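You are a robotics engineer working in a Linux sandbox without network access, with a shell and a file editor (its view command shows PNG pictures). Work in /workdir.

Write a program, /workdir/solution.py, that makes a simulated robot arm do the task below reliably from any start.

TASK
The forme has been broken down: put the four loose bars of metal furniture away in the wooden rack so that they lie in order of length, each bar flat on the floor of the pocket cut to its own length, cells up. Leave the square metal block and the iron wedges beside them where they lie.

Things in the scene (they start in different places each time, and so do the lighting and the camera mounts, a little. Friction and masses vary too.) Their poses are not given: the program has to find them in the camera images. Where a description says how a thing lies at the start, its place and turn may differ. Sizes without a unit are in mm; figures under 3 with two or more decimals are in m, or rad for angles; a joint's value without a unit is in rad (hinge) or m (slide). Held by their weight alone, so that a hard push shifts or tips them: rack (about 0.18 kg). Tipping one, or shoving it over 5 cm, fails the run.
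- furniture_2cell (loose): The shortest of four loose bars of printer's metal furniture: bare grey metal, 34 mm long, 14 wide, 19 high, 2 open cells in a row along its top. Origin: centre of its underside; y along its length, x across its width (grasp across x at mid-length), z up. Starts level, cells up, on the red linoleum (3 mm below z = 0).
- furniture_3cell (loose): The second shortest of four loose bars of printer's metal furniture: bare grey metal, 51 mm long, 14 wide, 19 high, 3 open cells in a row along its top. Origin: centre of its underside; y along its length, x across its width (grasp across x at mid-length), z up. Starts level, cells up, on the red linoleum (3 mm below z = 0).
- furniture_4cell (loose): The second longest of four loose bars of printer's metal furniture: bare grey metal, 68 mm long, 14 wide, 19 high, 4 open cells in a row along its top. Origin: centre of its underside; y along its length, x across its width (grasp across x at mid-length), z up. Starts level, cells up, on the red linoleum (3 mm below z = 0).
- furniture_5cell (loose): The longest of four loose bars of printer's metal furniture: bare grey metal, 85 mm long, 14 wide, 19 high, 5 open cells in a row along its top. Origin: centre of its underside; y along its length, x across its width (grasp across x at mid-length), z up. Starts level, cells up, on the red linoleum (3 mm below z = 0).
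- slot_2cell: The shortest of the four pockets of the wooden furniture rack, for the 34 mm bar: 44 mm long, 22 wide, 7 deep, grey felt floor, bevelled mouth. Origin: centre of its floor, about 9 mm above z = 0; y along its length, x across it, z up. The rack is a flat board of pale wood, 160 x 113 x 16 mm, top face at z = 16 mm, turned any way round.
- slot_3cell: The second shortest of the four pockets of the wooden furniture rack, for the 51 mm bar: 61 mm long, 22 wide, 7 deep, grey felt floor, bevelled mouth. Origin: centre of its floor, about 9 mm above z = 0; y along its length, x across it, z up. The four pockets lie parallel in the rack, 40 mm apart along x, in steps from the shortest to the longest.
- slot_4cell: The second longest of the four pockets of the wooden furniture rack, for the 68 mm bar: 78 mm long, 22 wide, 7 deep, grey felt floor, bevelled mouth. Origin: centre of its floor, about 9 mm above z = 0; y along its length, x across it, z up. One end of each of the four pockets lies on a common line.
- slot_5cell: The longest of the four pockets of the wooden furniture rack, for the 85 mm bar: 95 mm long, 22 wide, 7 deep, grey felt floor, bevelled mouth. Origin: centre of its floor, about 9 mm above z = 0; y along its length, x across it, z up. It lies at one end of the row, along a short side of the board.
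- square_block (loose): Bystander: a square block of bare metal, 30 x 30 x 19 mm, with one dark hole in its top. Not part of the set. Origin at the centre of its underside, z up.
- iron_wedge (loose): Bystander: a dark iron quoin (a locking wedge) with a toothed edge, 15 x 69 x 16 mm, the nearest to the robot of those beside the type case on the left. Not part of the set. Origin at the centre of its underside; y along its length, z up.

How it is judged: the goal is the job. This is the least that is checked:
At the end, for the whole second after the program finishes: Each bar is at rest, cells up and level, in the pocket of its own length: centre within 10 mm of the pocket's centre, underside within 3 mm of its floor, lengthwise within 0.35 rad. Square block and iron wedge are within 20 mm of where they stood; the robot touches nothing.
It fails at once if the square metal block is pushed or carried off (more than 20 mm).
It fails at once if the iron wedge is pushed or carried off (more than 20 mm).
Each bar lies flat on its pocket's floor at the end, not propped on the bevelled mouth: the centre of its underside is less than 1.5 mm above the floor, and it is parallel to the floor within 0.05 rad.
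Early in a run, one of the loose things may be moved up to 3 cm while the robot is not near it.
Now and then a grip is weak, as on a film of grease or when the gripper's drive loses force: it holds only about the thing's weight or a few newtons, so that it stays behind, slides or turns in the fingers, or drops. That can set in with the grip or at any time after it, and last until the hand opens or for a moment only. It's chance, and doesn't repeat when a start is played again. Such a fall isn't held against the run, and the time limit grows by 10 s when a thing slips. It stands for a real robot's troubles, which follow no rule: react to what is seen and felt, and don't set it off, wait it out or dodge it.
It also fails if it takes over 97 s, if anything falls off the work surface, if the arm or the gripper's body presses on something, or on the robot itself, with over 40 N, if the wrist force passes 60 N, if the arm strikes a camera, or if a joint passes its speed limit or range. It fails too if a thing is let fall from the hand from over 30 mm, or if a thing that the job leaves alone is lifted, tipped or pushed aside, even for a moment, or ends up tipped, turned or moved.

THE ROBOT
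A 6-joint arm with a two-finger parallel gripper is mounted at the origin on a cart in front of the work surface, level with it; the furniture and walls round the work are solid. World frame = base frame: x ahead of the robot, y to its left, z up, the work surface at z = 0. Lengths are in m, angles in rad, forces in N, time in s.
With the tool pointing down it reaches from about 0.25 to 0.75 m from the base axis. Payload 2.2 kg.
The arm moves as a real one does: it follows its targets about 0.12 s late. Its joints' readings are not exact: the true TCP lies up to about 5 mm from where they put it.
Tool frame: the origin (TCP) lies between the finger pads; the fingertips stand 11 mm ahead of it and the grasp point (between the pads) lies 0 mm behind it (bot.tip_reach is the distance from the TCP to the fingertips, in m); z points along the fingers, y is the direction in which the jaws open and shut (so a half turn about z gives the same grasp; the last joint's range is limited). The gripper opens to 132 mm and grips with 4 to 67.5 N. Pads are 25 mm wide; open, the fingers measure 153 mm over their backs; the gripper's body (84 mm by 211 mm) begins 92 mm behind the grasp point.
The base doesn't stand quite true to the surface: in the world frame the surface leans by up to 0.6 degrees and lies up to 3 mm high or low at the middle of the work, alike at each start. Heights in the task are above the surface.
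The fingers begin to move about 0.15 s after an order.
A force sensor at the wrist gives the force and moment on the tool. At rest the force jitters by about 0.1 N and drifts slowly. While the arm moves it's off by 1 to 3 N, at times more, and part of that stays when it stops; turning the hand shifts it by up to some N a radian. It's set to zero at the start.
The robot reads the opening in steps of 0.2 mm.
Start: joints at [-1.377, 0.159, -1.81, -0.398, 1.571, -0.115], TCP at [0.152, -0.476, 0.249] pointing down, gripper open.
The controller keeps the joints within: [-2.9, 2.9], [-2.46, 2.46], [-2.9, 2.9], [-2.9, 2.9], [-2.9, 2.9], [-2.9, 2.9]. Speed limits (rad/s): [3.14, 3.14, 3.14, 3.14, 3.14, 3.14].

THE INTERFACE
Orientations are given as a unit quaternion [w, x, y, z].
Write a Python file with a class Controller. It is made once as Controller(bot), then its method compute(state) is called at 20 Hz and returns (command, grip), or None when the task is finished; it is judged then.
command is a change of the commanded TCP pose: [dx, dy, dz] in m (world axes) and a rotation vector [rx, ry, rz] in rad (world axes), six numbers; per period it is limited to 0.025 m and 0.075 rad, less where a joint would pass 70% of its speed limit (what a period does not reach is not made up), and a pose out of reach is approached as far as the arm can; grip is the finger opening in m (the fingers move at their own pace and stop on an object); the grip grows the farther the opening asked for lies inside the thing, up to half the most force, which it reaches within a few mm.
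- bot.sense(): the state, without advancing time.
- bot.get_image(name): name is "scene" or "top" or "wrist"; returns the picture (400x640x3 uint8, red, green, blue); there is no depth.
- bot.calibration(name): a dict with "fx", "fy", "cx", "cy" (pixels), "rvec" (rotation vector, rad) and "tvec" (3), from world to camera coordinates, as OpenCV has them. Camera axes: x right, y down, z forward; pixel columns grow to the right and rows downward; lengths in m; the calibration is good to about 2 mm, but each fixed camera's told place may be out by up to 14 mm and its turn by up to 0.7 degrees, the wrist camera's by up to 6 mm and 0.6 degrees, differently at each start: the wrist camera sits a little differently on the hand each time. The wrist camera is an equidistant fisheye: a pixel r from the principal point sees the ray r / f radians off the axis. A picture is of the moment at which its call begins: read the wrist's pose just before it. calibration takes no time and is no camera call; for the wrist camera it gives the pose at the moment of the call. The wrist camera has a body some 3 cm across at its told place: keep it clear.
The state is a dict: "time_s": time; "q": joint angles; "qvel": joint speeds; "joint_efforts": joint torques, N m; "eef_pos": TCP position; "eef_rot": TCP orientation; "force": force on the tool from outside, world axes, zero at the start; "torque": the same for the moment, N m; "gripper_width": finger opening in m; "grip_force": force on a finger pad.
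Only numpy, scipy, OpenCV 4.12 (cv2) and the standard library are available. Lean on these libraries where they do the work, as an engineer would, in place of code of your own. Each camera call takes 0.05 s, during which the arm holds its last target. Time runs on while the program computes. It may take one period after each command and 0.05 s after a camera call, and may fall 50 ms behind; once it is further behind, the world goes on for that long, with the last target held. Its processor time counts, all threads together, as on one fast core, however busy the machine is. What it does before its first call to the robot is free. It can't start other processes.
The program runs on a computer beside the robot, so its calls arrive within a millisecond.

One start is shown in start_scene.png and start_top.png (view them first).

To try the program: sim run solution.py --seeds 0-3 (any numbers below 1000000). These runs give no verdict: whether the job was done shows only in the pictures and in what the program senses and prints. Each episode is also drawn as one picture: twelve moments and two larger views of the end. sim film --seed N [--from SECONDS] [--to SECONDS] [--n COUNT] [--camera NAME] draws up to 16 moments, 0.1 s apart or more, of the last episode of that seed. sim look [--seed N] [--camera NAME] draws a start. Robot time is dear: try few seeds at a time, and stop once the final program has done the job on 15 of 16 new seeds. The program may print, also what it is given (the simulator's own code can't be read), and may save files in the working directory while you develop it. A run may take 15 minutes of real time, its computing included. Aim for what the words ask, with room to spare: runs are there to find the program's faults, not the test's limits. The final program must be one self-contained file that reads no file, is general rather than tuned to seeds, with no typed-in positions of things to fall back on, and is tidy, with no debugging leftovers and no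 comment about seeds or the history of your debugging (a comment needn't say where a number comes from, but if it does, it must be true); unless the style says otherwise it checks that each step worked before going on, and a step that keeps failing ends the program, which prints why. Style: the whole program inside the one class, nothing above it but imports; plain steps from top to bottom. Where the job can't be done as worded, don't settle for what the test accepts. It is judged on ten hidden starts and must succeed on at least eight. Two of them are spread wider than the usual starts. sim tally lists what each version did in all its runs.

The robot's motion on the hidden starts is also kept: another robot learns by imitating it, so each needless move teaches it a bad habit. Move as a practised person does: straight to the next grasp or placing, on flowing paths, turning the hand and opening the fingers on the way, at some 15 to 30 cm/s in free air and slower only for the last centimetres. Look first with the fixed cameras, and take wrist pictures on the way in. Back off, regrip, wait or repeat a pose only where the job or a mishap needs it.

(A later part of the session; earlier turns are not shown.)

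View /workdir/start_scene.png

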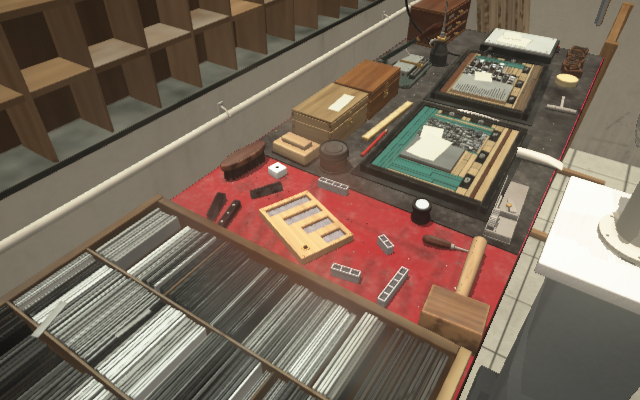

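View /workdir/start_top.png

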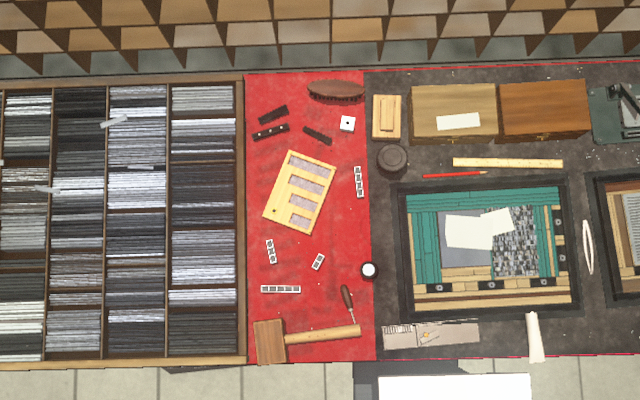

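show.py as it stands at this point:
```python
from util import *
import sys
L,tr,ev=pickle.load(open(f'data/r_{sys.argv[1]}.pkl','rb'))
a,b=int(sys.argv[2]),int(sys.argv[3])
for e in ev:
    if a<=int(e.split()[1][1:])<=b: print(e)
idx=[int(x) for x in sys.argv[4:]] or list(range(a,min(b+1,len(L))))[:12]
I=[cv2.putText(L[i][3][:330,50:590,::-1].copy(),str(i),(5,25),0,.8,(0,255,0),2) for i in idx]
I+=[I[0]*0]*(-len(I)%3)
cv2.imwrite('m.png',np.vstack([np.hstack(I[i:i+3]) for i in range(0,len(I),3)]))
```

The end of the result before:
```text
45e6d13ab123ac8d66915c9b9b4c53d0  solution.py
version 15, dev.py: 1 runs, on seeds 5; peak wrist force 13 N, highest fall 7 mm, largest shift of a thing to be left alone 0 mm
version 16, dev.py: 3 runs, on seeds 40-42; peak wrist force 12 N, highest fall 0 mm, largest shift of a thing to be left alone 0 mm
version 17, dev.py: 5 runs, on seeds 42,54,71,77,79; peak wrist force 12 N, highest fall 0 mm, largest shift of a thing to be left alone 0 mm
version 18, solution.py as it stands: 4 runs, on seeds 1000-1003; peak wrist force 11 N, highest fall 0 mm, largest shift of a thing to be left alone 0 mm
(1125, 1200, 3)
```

```bash
cd /workdir && sim run solution.py --seeds 1004-1007; cat > ends.py <<'E'
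import cv2,glob,sys,numpy as np
I=[]
for s in range(int(sys.argv[1]),int(sys.argv[2])+1):
    f=max(glob.glob(f'pics/film_*_{s}.png'),key=lambda f:int(f.split('_')[1]))
    I.append(cv2.putText(cv2.resize(cv2.imread(f)[770:970,160:440],None,fx=3,fy=3,interpolation=cv2.INTER_CUBIC),str(s),(5,30),0,1,(0,255,0),2))
for k,n in enumerate(('m.png','m2.png')):
    J=I[4*k:4*k+4]
    if J: cv2.imwrite(n,np.vstack([np.hstack(J[:2]),np.hstack(J[2:])]))
E
python3 ends.py 1000 1007
```

View /workdir/m.png

View /workdir/m2.png

```text
seed 1004: ran (23.59 s, 0.14 s of it while the program computed)
  peaks (forces smoothed over 0.04 s; joint_speed as a share of its limit): {'wrist_N': 10.06, 'joint_speed': 0.58}
  printed:
    All four bars lie in their pockets.
seed 1005: ran (26.6 s, 0.2 s of it while the program computed)
  peaks (forces smoothed over 0.04 s; joint_speed as a share of its limit): {'wrist_N': 11.6, 'joint_speed': 0.46}
  printed:
    All four bars lie in their pockets.
seed 1006: ran (27.36 s, 0.56 s of it while the program computed)
  peaks (forces smoothed over 0.04 s; joint_speed as a share of its limit): {'wrist_N': 9.95, 'joint_speed': 0.59}
  printed:
    9.7 s, 3-cell bar: the wrist camera does not show the target.
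    All four bars lie in their pockets.
seed 1007: ran (23.98 s, 0.13 s of it while the program computed)
  peaks (forces smoothed over 0.04 s; joint_speed as a share of its limit): {'wrist_N': 13.23, 'joint_speed': 0.51}
  printed:
    All four bars lie in their pockets.
seed 1004 drawn, picture: /workdir/pics/film_40_1004.png
seed 1005 drawn, picture: /workdir/pics/film_40_1005.png
seed 1006 drawn, picture: /workdir/pics/film_40_1006.png
seed 1007 drawn, picture: /workdir/pics/film_40_1007.png
4 run
```

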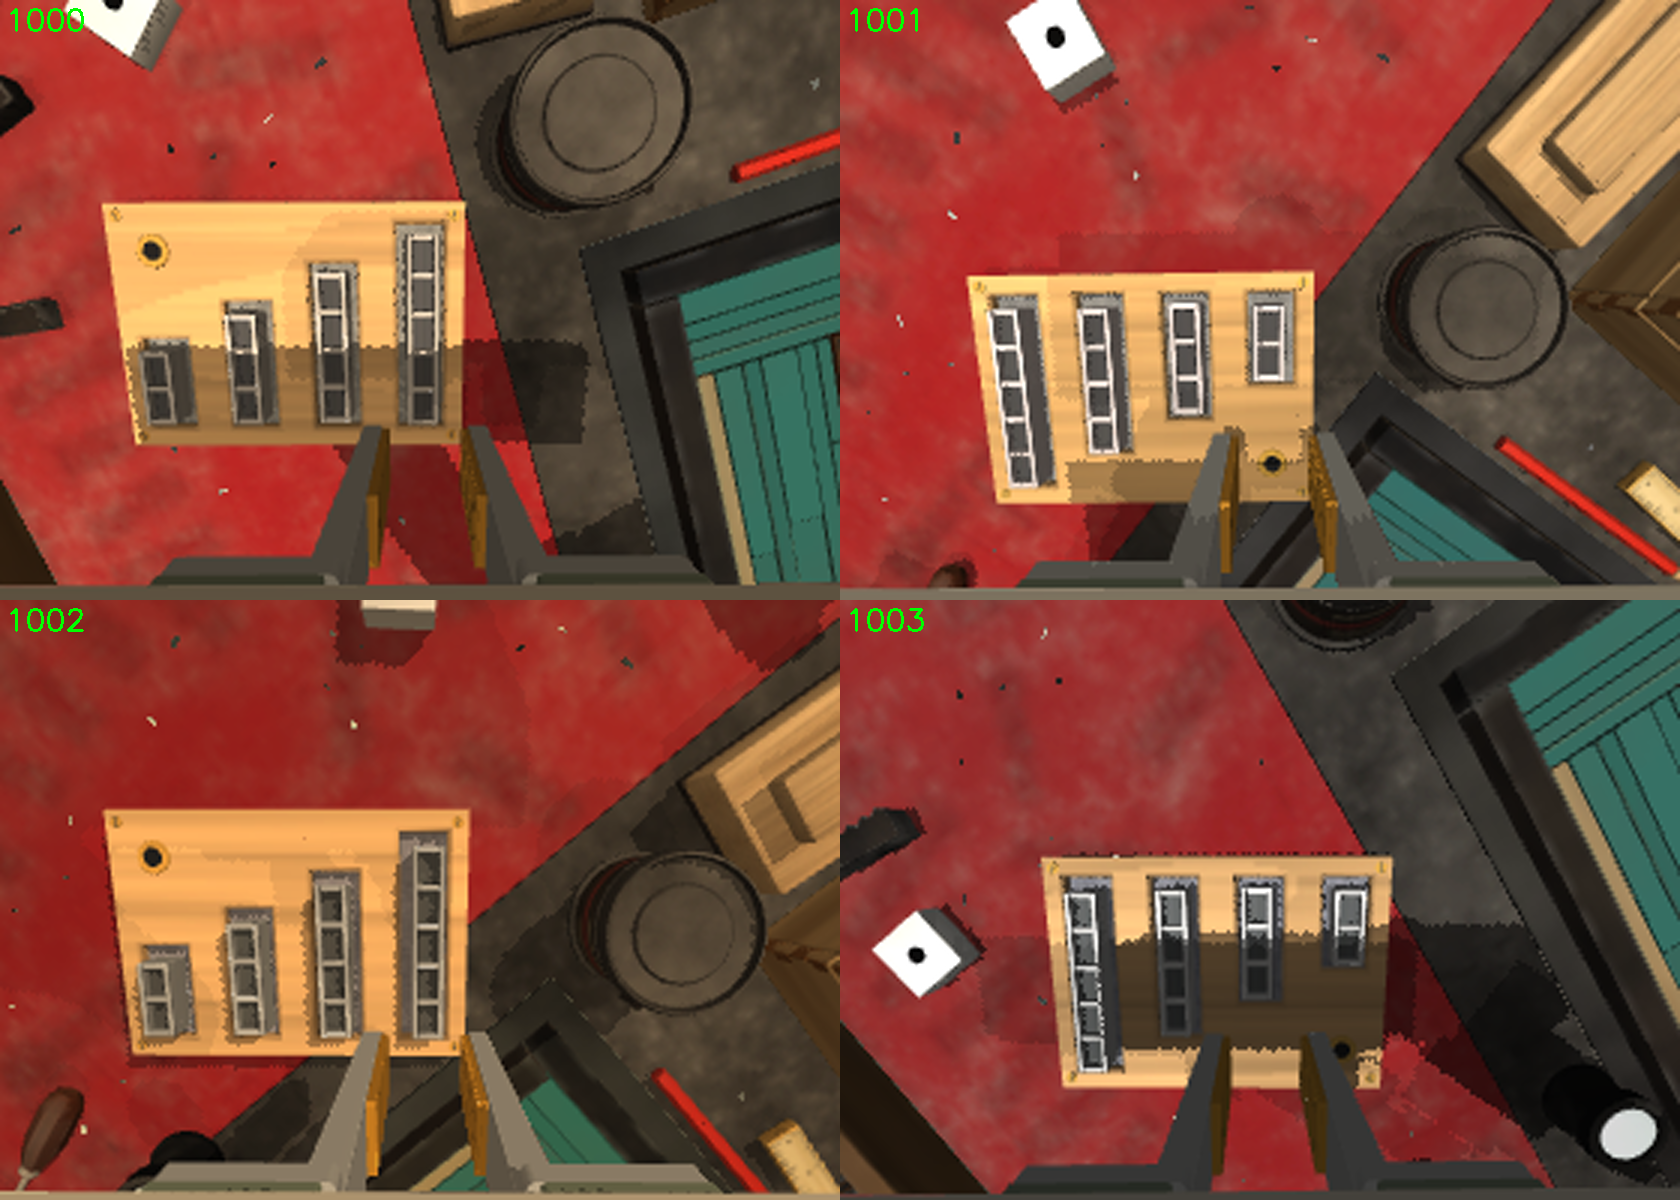

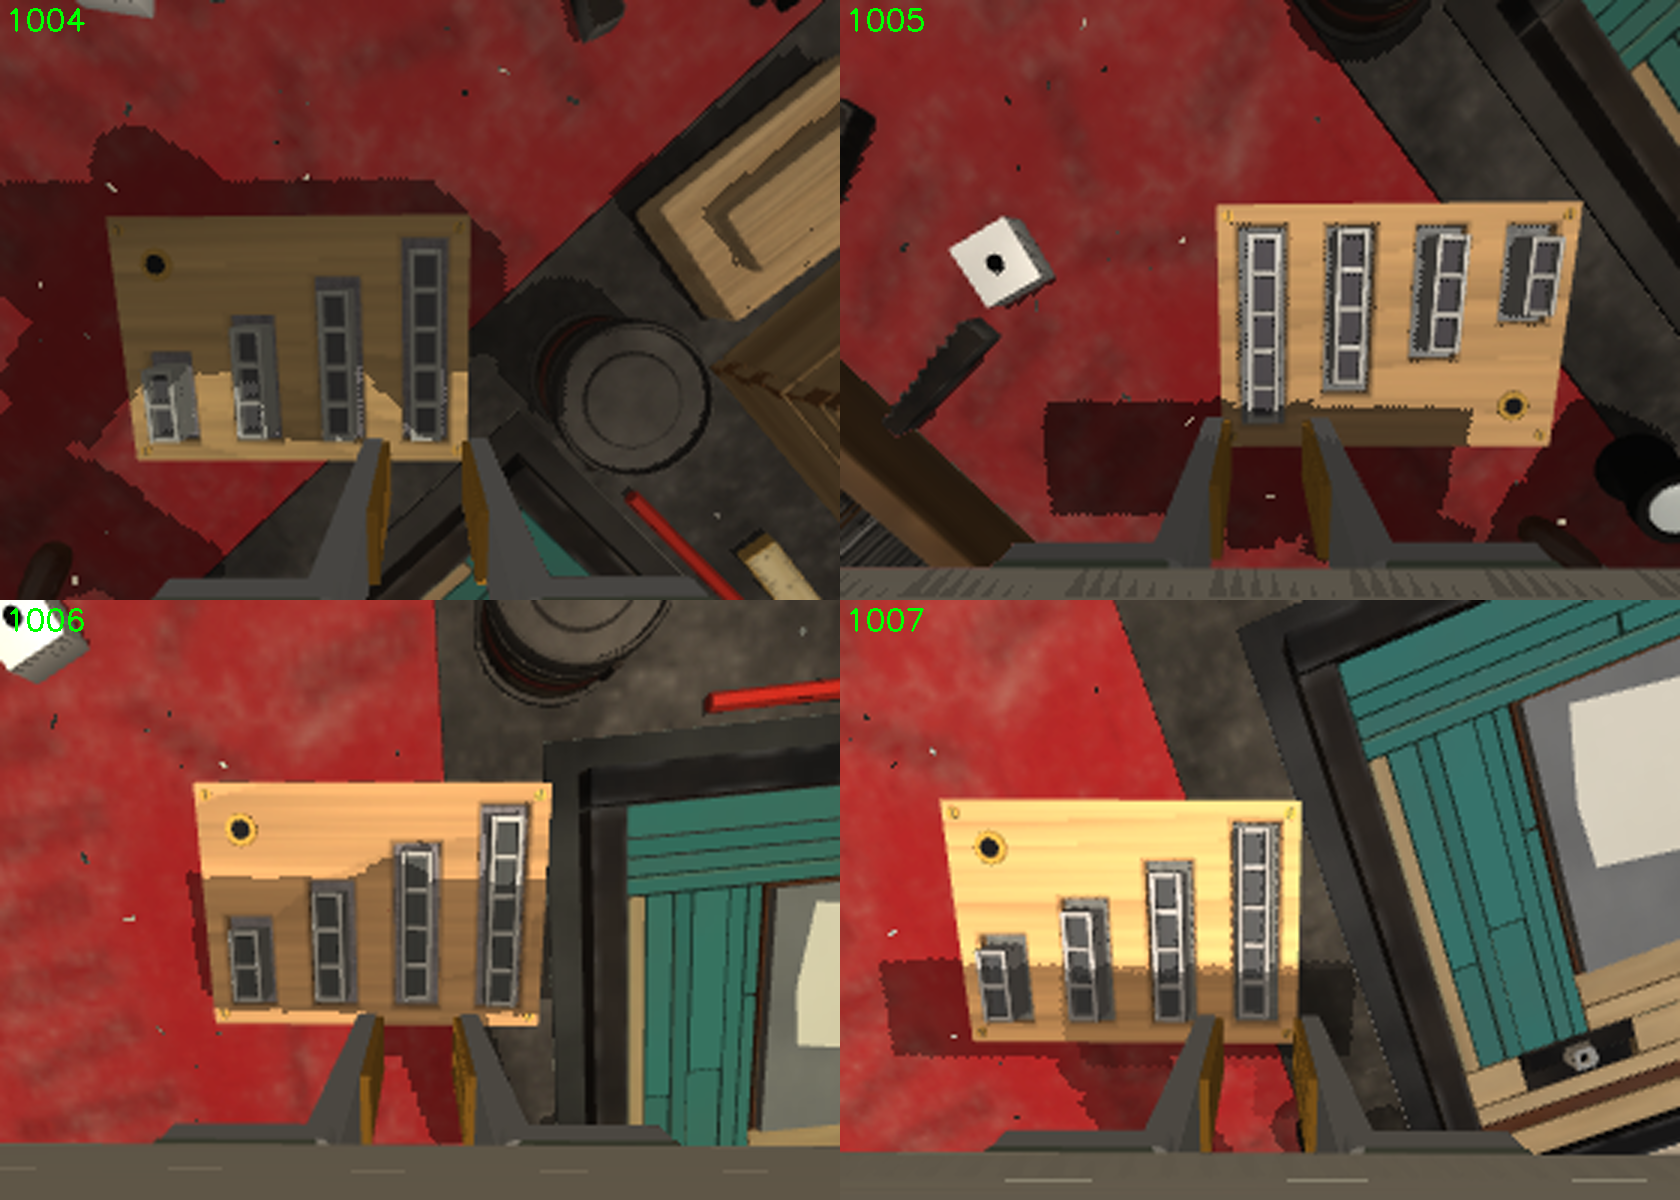

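```bash
cd /workdir && sim run solution.py --seeds 1008-1011; p=$(sim film --seed 1006 --from 7.6 --to 11.5 --n 12 --camera wrist | grep -o '/workdir[^ ]*png'); cp $p m.png
```

View /workdir/m.png

```text
seed 1008: ran (26.37 s, 0.22 s of it while the program computed)
  peaks (forces smoothed over 0.04 s; joint_speed as a share of its limit): {'wrist_N': 9.53, 'joint_speed': 0.43}
  printed:
    All four bars lie in their pockets.
seed 1009: ran (25.69 s, 0.14 s of it while the program computed)
  peaks (forces smoothed over 0.04 s; joint_speed as a share of its limit): {'wrist_N': 12.74, 'joint_speed': 0.62}
  printed:
    All four bars lie in their pockets.
seed 1010: ran (25.58 s, 0.28 s of it while the program computed)
  peaks (forces smoothed over 0.04 s; joint_speed as a share of its limit): {'wrist_N': 7.87, 'joint_speed': 0.61}
  printed:
    All four bars lie in their pockets.
seed 1011: ran (24.46 s, 0.31 s of it while the program computed)
  peaks (forces smoothed over 0.04 s; joint_speed as a share of its limit): {'wrist_N': 7.91, 'joint_speed': 0.59}
  printed:
    All four bars lie in their pockets.
seed 1008 drawn, picture: /workdir/pics/film_44_1008.png
seed 1009 drawn, picture: /workdir/pics/film_44_1009.png
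seed 1010 drawn, picture: /workdir/pics/film_44_1010.png
seed 1011 drawn, picture: /workdir/pics/film_44_1011.png
4 run
```

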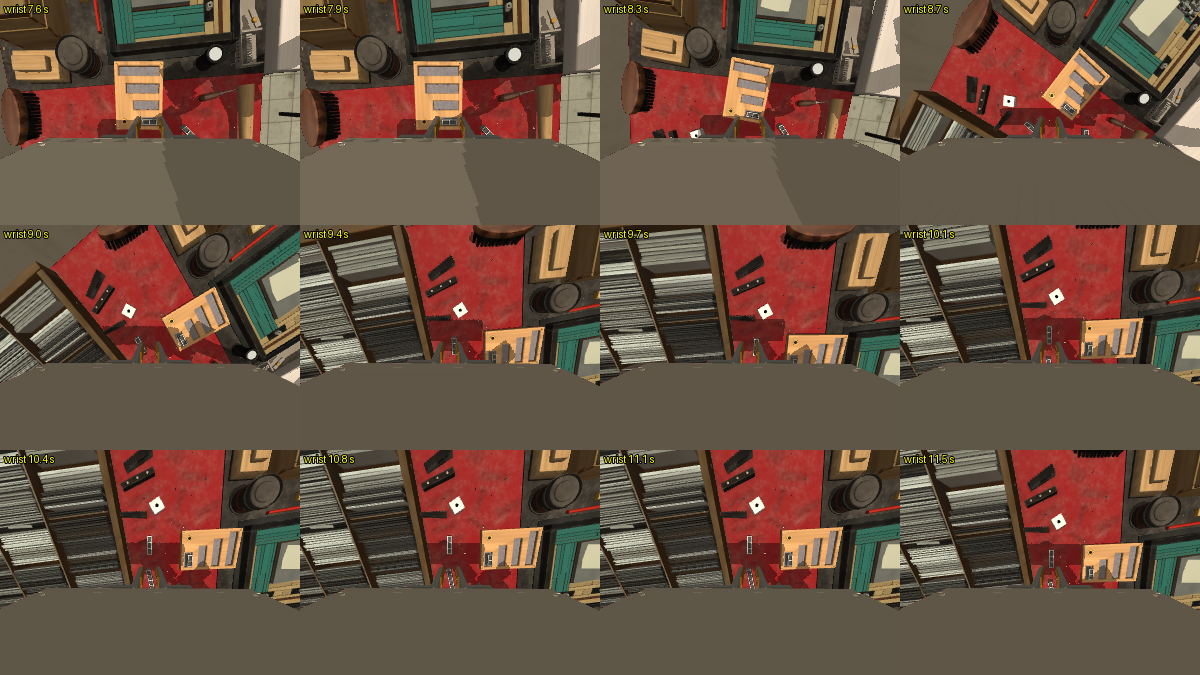

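```bash
cd /workdir && cat solution.py dev_tail.py > dev.py; sim run dev.py --seeds 1006 | grep -v "SEEN.*True" | tee o.txt; id=$(grep -o 'r_[0-9a-f]*' o.txt | head -1 | cut -c3-); python3 show.py $id 9 17 | grep -v "pads flat\|tumbled\|seated"
```

View /workdir/m.png

```text
seed 1006: ran (27.39 s, 0.54 s of it while the program computed)
  peaks (forces smoothed over 0.04 s; joint_speed as a share of its limit): {'wrist_N': 7.14, 'joint_speed': 0.59}
  printed:
    9.6 s, 3-cell bar: the wrist camera does not show the target.
    All four bars lie in their pockets.
    data/r_22228.pkl
    0.00 #1   fit pads  [ 4.6 -0.9  1.9] [ 0.3  0.1 -0.1] vis 1.00 out 0.98 rec 0.00 ends 0.96
    4.67 #5 PICKED 2-cell bar [663.4 201.7  12.7] in hand [-0.6  0.  13.3] open 44 [-90.   -8.6   0. ] bar-rack z -5.1
    7.33 #8 RELEASE [-0.9 -1.  -4.5] [-0.8 -0.1  2.9] grip 34
    10.47 #14 SEEN 3-cell bar False
    12.74 #16 PICKED 3-cell bar [530.8 366.2  16.4] in hand [-0.3  0.  12.5] open 28 [180.   0.   0.] bar-rack z -0.4
    14.64 #19 RELEASE [-1.2 -0.7  0.6] [-2.  -0.2  5.5] grip 34
    17.44 #23 PICKED 5-cell bar [417.4 375.3  16.1] in hand [-0.5  0.  12.7] open 28 [ 0.  0. -0.] bar-rack z 0.4
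    19.64 #27 RELEASE [-1.3 -0.7  2.4] [-1.2 -0.3  4.4] grip 34
    19.89 #28 SEEN 5-cell bar None
    22.54 #31 PICKED 4-cell bar [370.9 306.   16. ] in hand [-0.5  0.  12.4] open 28 [180.   0.   0.] bar-rack z 1.3
    24.54 #34 RELEASE [ 0.6 -0.4  1. ] [-0.9 -0.1  5.6] grip 34
    24.79 #35 SEEN 4-cell bar None
    seated [-1.   0.8]1.00 [1.2 0. ]1.00 [-0.3  0.3]1.00 [-0.2 -1.1]1.00
seed 1006 drawn, picture: /workdir/pics/film_45_1006.png
1 run
7.58 #9   fit rack  [495.8 197.8   3.4] [-4.7  0.   0. ] vis 0.90 out 0.99 rec 0.96 ends 0.95
7.58 #9 SEEN 2-cell bar True
8.62 #10   fit 3-cell bar  [543.9 383.7   2.8] [175.4   0.    0. ] vis 0.45 out 0.28 rec 0.00 ends 0.00
9.12 #11   fit 3-cell bar  [549.2 385.3   3.1] [175.   0.   0.] vis 0.55 out 0.00 rec 0.00 ends 0.00
9.38 #12   fit 3-cell bar  [543.7 385.7   3.6] [175.8   0.    0. ] vis 1.00 out 0.00 rec 0.06 ends 0.00
9.38 #12   search 3-cell bar 4
9.38 #12   fit 3-cell bar  [530.1 366.5   1.1] [172.4   0.    0. ] vis 0.64 out 1.00 rec 1.00 ends 1.00
9.38 #12   fit 3-cell bar  [536.8 377.5   3. ] [172.1   0.    0. ] vis 1.00 out 0.24 rec 0.32 ends 0.16
9.38 #12   fit 3-cell bar  [508.7 350.5   3.4] [78.4  0.   0. ] vis 0.31 out 0.56 rec 0.75 ends 0.00
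9.38 #12   fit 3-cell bar  [537.9 346.3   2.8] [56.6  0.   0. ] vis 0.57 out 0.24 rec 0.09 ends 0.00
9.62 #13   fit 3-cell bar  [529.7 366.4   0.3] [172.7   0.    0. ] vis 0.51 out 1.00 rec 0.95 ends 0.96
10.47 #14   fit rack  [495.8 198.8   4.4] [-4.5  0.   0. ] vis 1.00 out 1.00 rec 0.88 ends 0.86
10.47 #14   fit 5-cell bar  [415.9 376.4  -0.3] [3.4 0.  0. ] vis 0.50 out 1.00 rec 0.88 ends 0.00
10.47 #14   fit 4-cell bar  [367.2 305.3   3.1] [130.   0.   0.] vis 0.00 out 0.00 rec 0.00 ends 0.00
10.47 #14 SEEN 3-cell bar False
10.47 #14   search 3-cell bar 10
10.47 #14   search 3-cell bar 10
11.44 #15   fit 3-cell bar  [530.1 366.7   2.1] [172.4   0.    0. ] vis 1.00 out 1.00 rec 1.00 ends 1.00
11.44 #15   fit 3-cell bar flat [530.5 366.6   3.9] [172.4   0.    0. ] vis 1.00 out 1.00 rec 1.00 ends 1.00
11.84 #16   fit 3-cell bar  [530.3 366.6   2.3] [172.2   0.    0. ] vis 1.00 out 1.00 rec 1.00 ends 1.00
11.84 #16   fit 3-cell bar flat [530.6 366.6   4. ] [172.2   0.    0. ] vis 1.00 out 1.00 rec 1.00 ends 1.00
12.74 #16 PICKED 3-cell bar [530.8 366.2  16.4] in hand [-0.3  0.  12.5] open 28 [180.   0.   0.] bar-rack z -0.4
13.54 #17   fit 3-cell bar hand [-0.3 -0.  11.9] [-180.     0.5  180. ] vis 0.66 out 1.00 rec 0.94 ends 1.00
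13.54 #17   fit rack  [495.4 198.2   3.6] [-4.8  0.   0. ] vis 0.76 out 0.98 rec 0.93 ends 0.65
```

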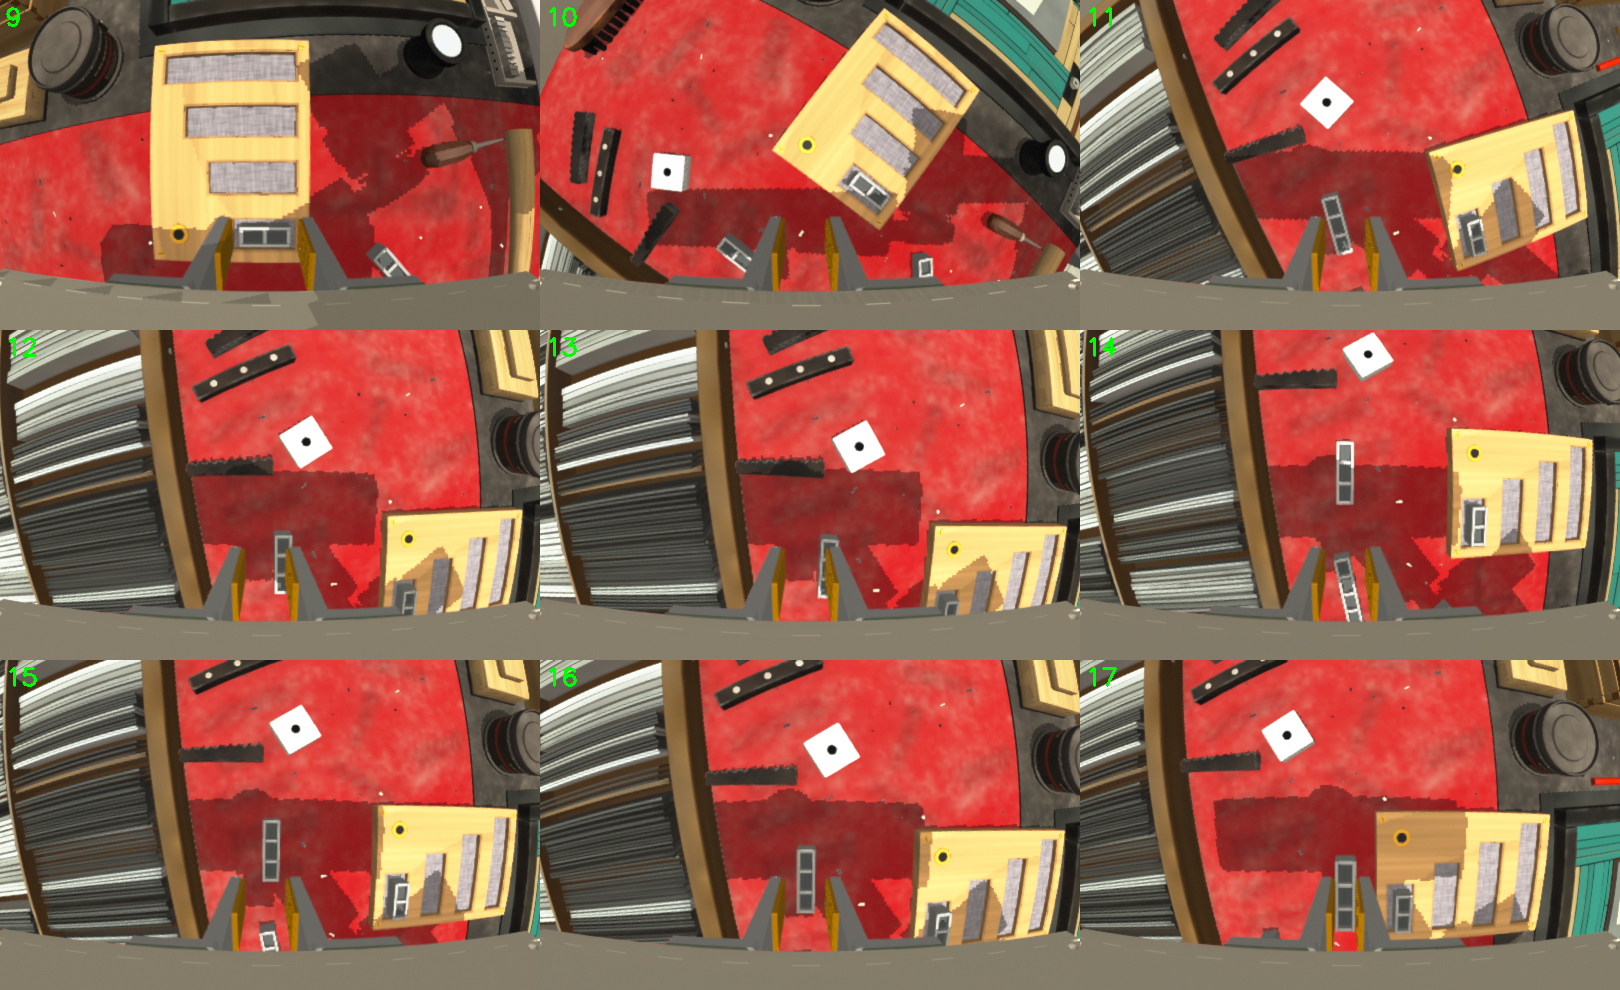

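```bash
cd /workdir && sim run solution.py --seeds 1012-1015; python3 ends.py 1008 1015; md5sum solution.py; sim tally | tail -3
```

View /workdir/m.png

View /workdir/m2.png

```text
seed 1012: ran (23.03 s, 0.13 s of it while the program computed)
  peaks (forces smoothed over 0.04 s; joint_speed as a share of its limit): {'wrist_N': 9.88, 'joint_speed': 0.59}
  printed:
    All four bars lie in their pockets.
seed 1013: ran (24.23 s, 0.23 s of it while the program computed)
  peaks (forces smoothed over 0.04 s; joint_speed as a share of its limit): {'wrist_N': 9.65, 'joint_speed': 0.48}
  printed:
    All four bars lie in their pockets.
seed 1014: ran (23.94 s, 0.29 s of it while the program computed)
  peaks (forces smoothed over 0.04 s; joint_speed as a share of its limit): {'wrist_N': 10.55, 'joint_speed': 0.56}
  printed:
    All four bars lie in their pockets.
seed 1015: ran (23.86 s, 0.21 s of it while the program computed)
  peaks (forces smoothed over 0.04 s; joint_speed as a share of its limit): {'wrist_N': 8.81, 'joint_speed': 0.49}
  printed:
    All four bars lie in their pockets.
seed 1012 drawn, picture: /workdir/pics/film_49_1012.png
seed 1013 drawn, picture: /workdir/pics/film_49_1013.png
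seed 1014 drawn, picture: /workdir/pics/film_49_1014.png
seed 1015 drawn, picture: /workdir/pics/film_49_1015.png
4 run
45e6d13ab123ac8d66915c9b9b4c53d0  solution.py
version 16, dev.py: 3 runs, on seeds 40-42; peak wrist force 12 N, highest fall 0 mm, largest shift of a thing to be left alone 0 mm
version 17, dev.py: 6 runs, on seeds 42,54,71,77,79,1006; peak wrist force 12 N, highest fall 0 mm, largest shift of a thing to be left alone 0 mm
version 18, solution.py as it stands: 16 runs, on seeds 1000-1015; peak wrist force 13 N, highest fall 0 mm, largest shift of a thing to be left alone 0 mm
```

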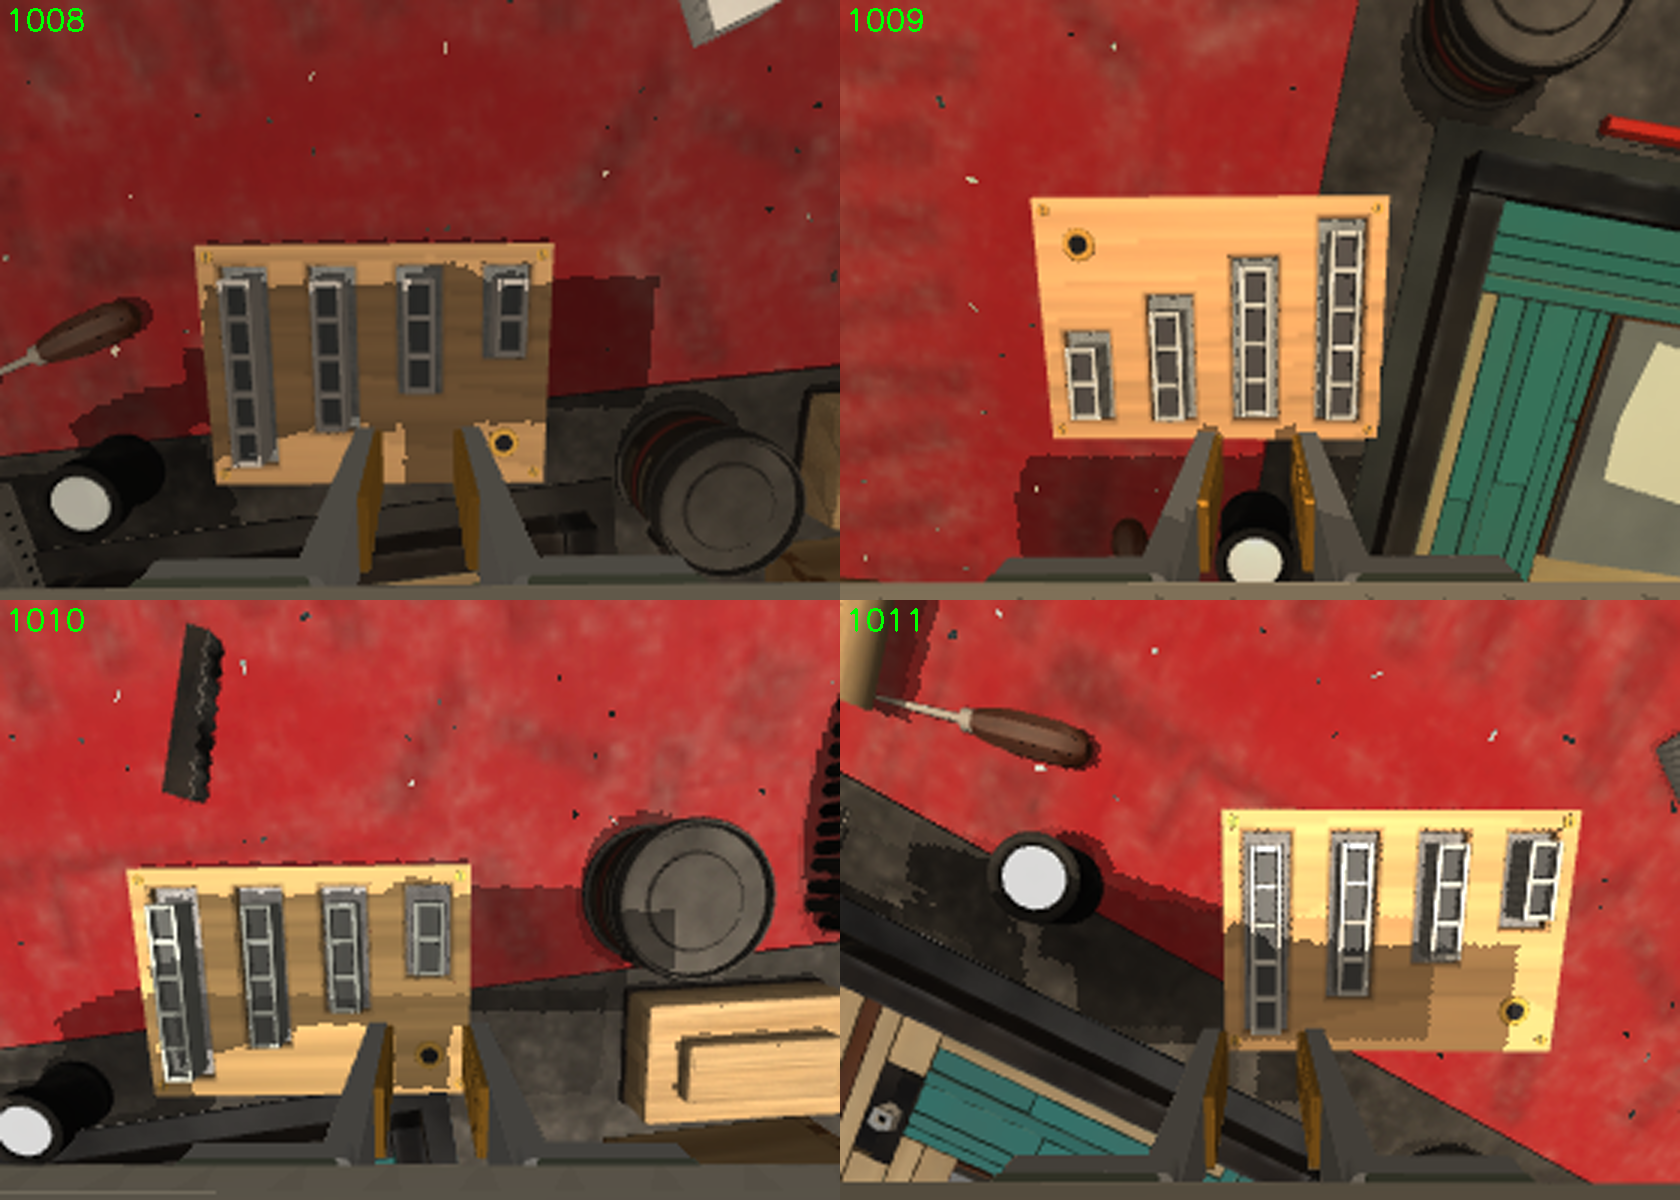

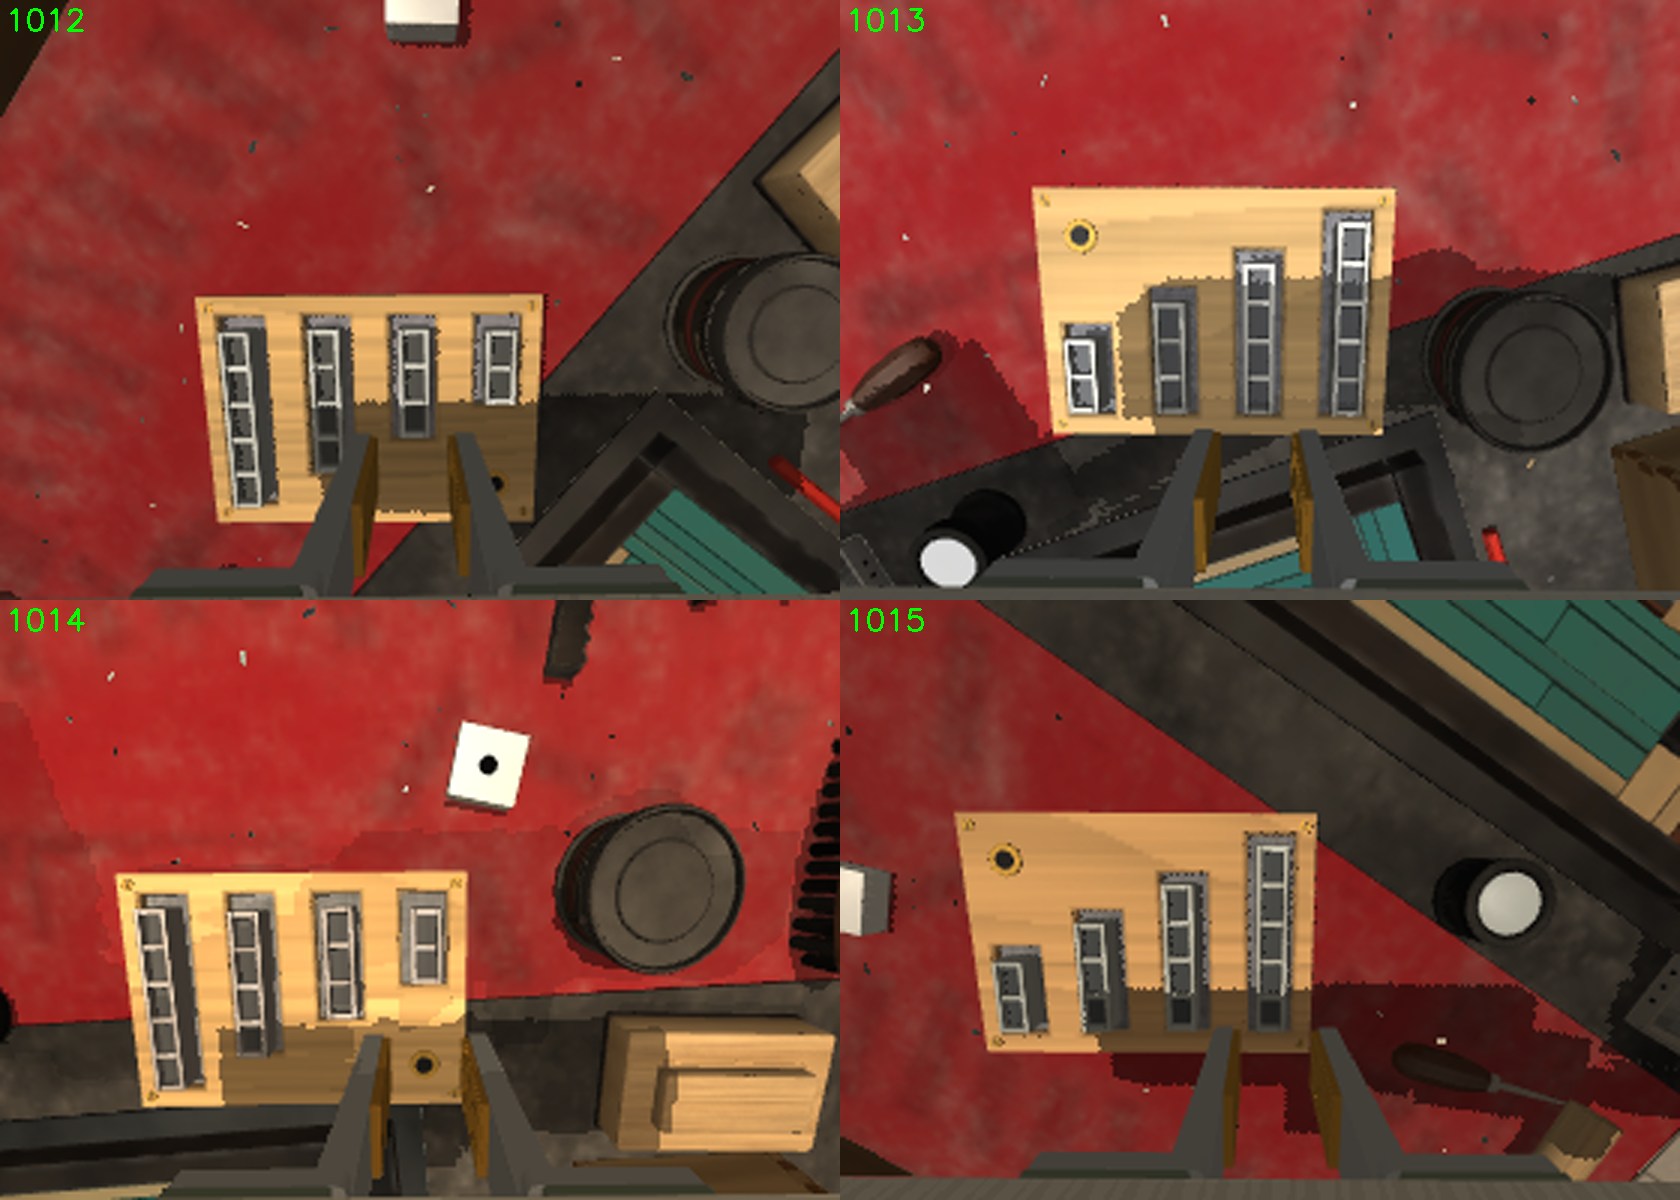

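```bash
cd /workdir && p=$(sim film --seed 1009 --from 25.1 --to 25.69 --n 2 --camera scene | grep -o '/workdir[^ ]*png'); python3 - $p <<'E'
import cv2,sys,pickle,numpy as np
I=cv2.imread(sys.argv[1]); print(I.shape); cv2.imwrite('m.png',cv2.resize(I,None,fx=1800/I.shape[1],fy=1800/I.shape[1],interpolation=cv2.INTER_CUBIC))
# bottle cap height, triangulated from wrist pictures already recorded
from scipy.spatial.transform import Rotation as R
L=pickle.load(open('data/r_1cd83.pkl','rb'))[0]; A=0;b=0
for i,(u,v) in {10:(1517-1080+50,286),11:(457+50,481-330),12:(978-540+50,409-330)}.items():
    c=L[i][2]; r=R.from_rotvec(np.ravel(c['rvec'])).inv(); o=-r.apply(np.ravel(c['tvec']))
    d=np.array([u-c['cx'],v-c['cy']])/c['fx']; t=np.hypot(*d); d=r.apply([*d/t*np.sin(t),np.cos(t)]); P=np.eye(3)-np.outer(d,d); A=A+P; b=b+P@o
print('bottle cap',np.linalg.solve(A,b),'final fingertip z',L[-1][1]['eef_pos'][2]-.011)
E
```

View /workdir/m.png

```text
(450, 1200, 3)
bottle cap [0.31453713 0.1363585  0.03776714] final fingertip z 0.06054886719919114
```

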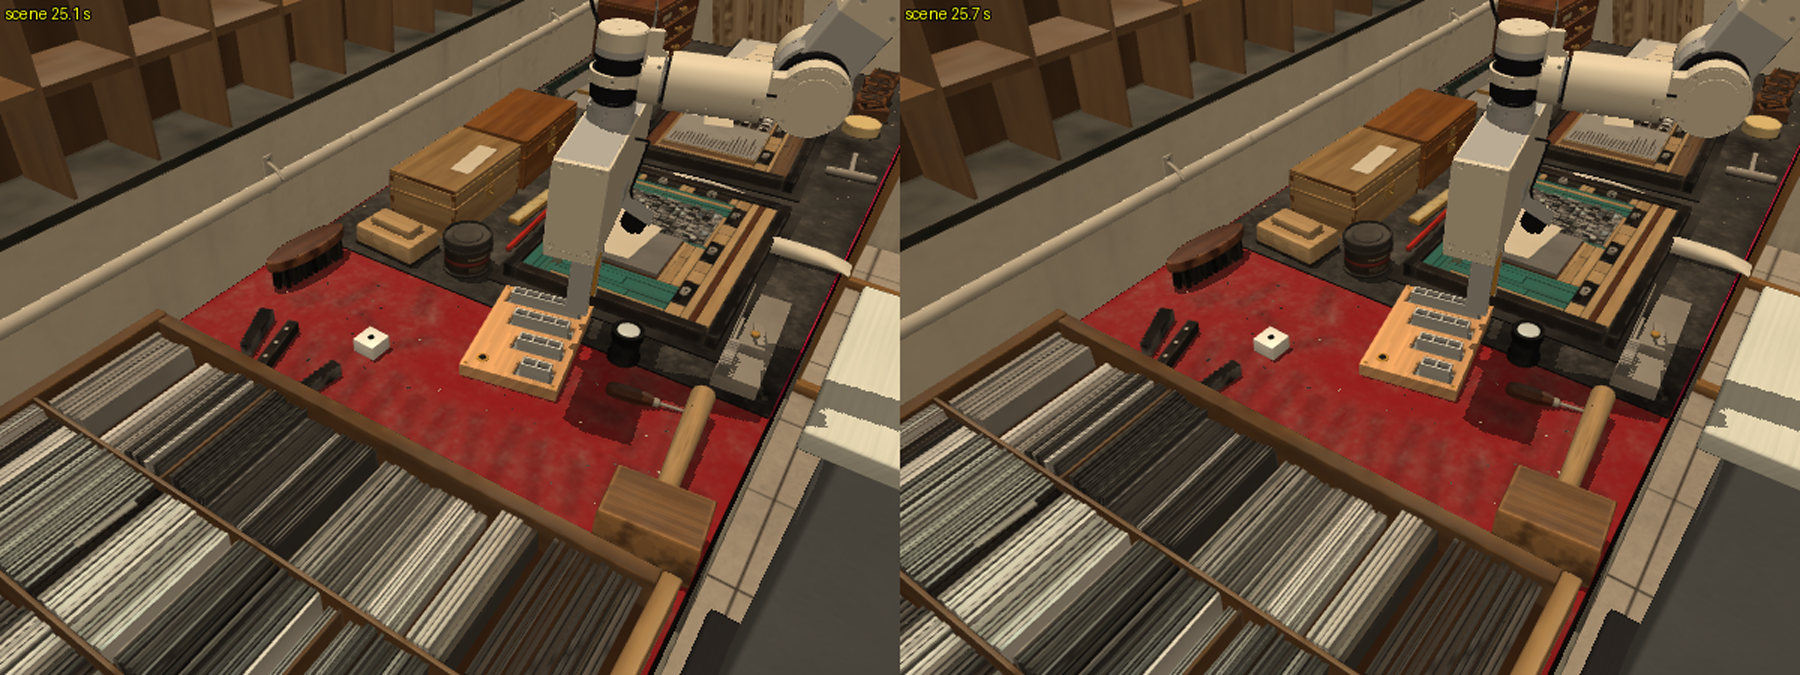

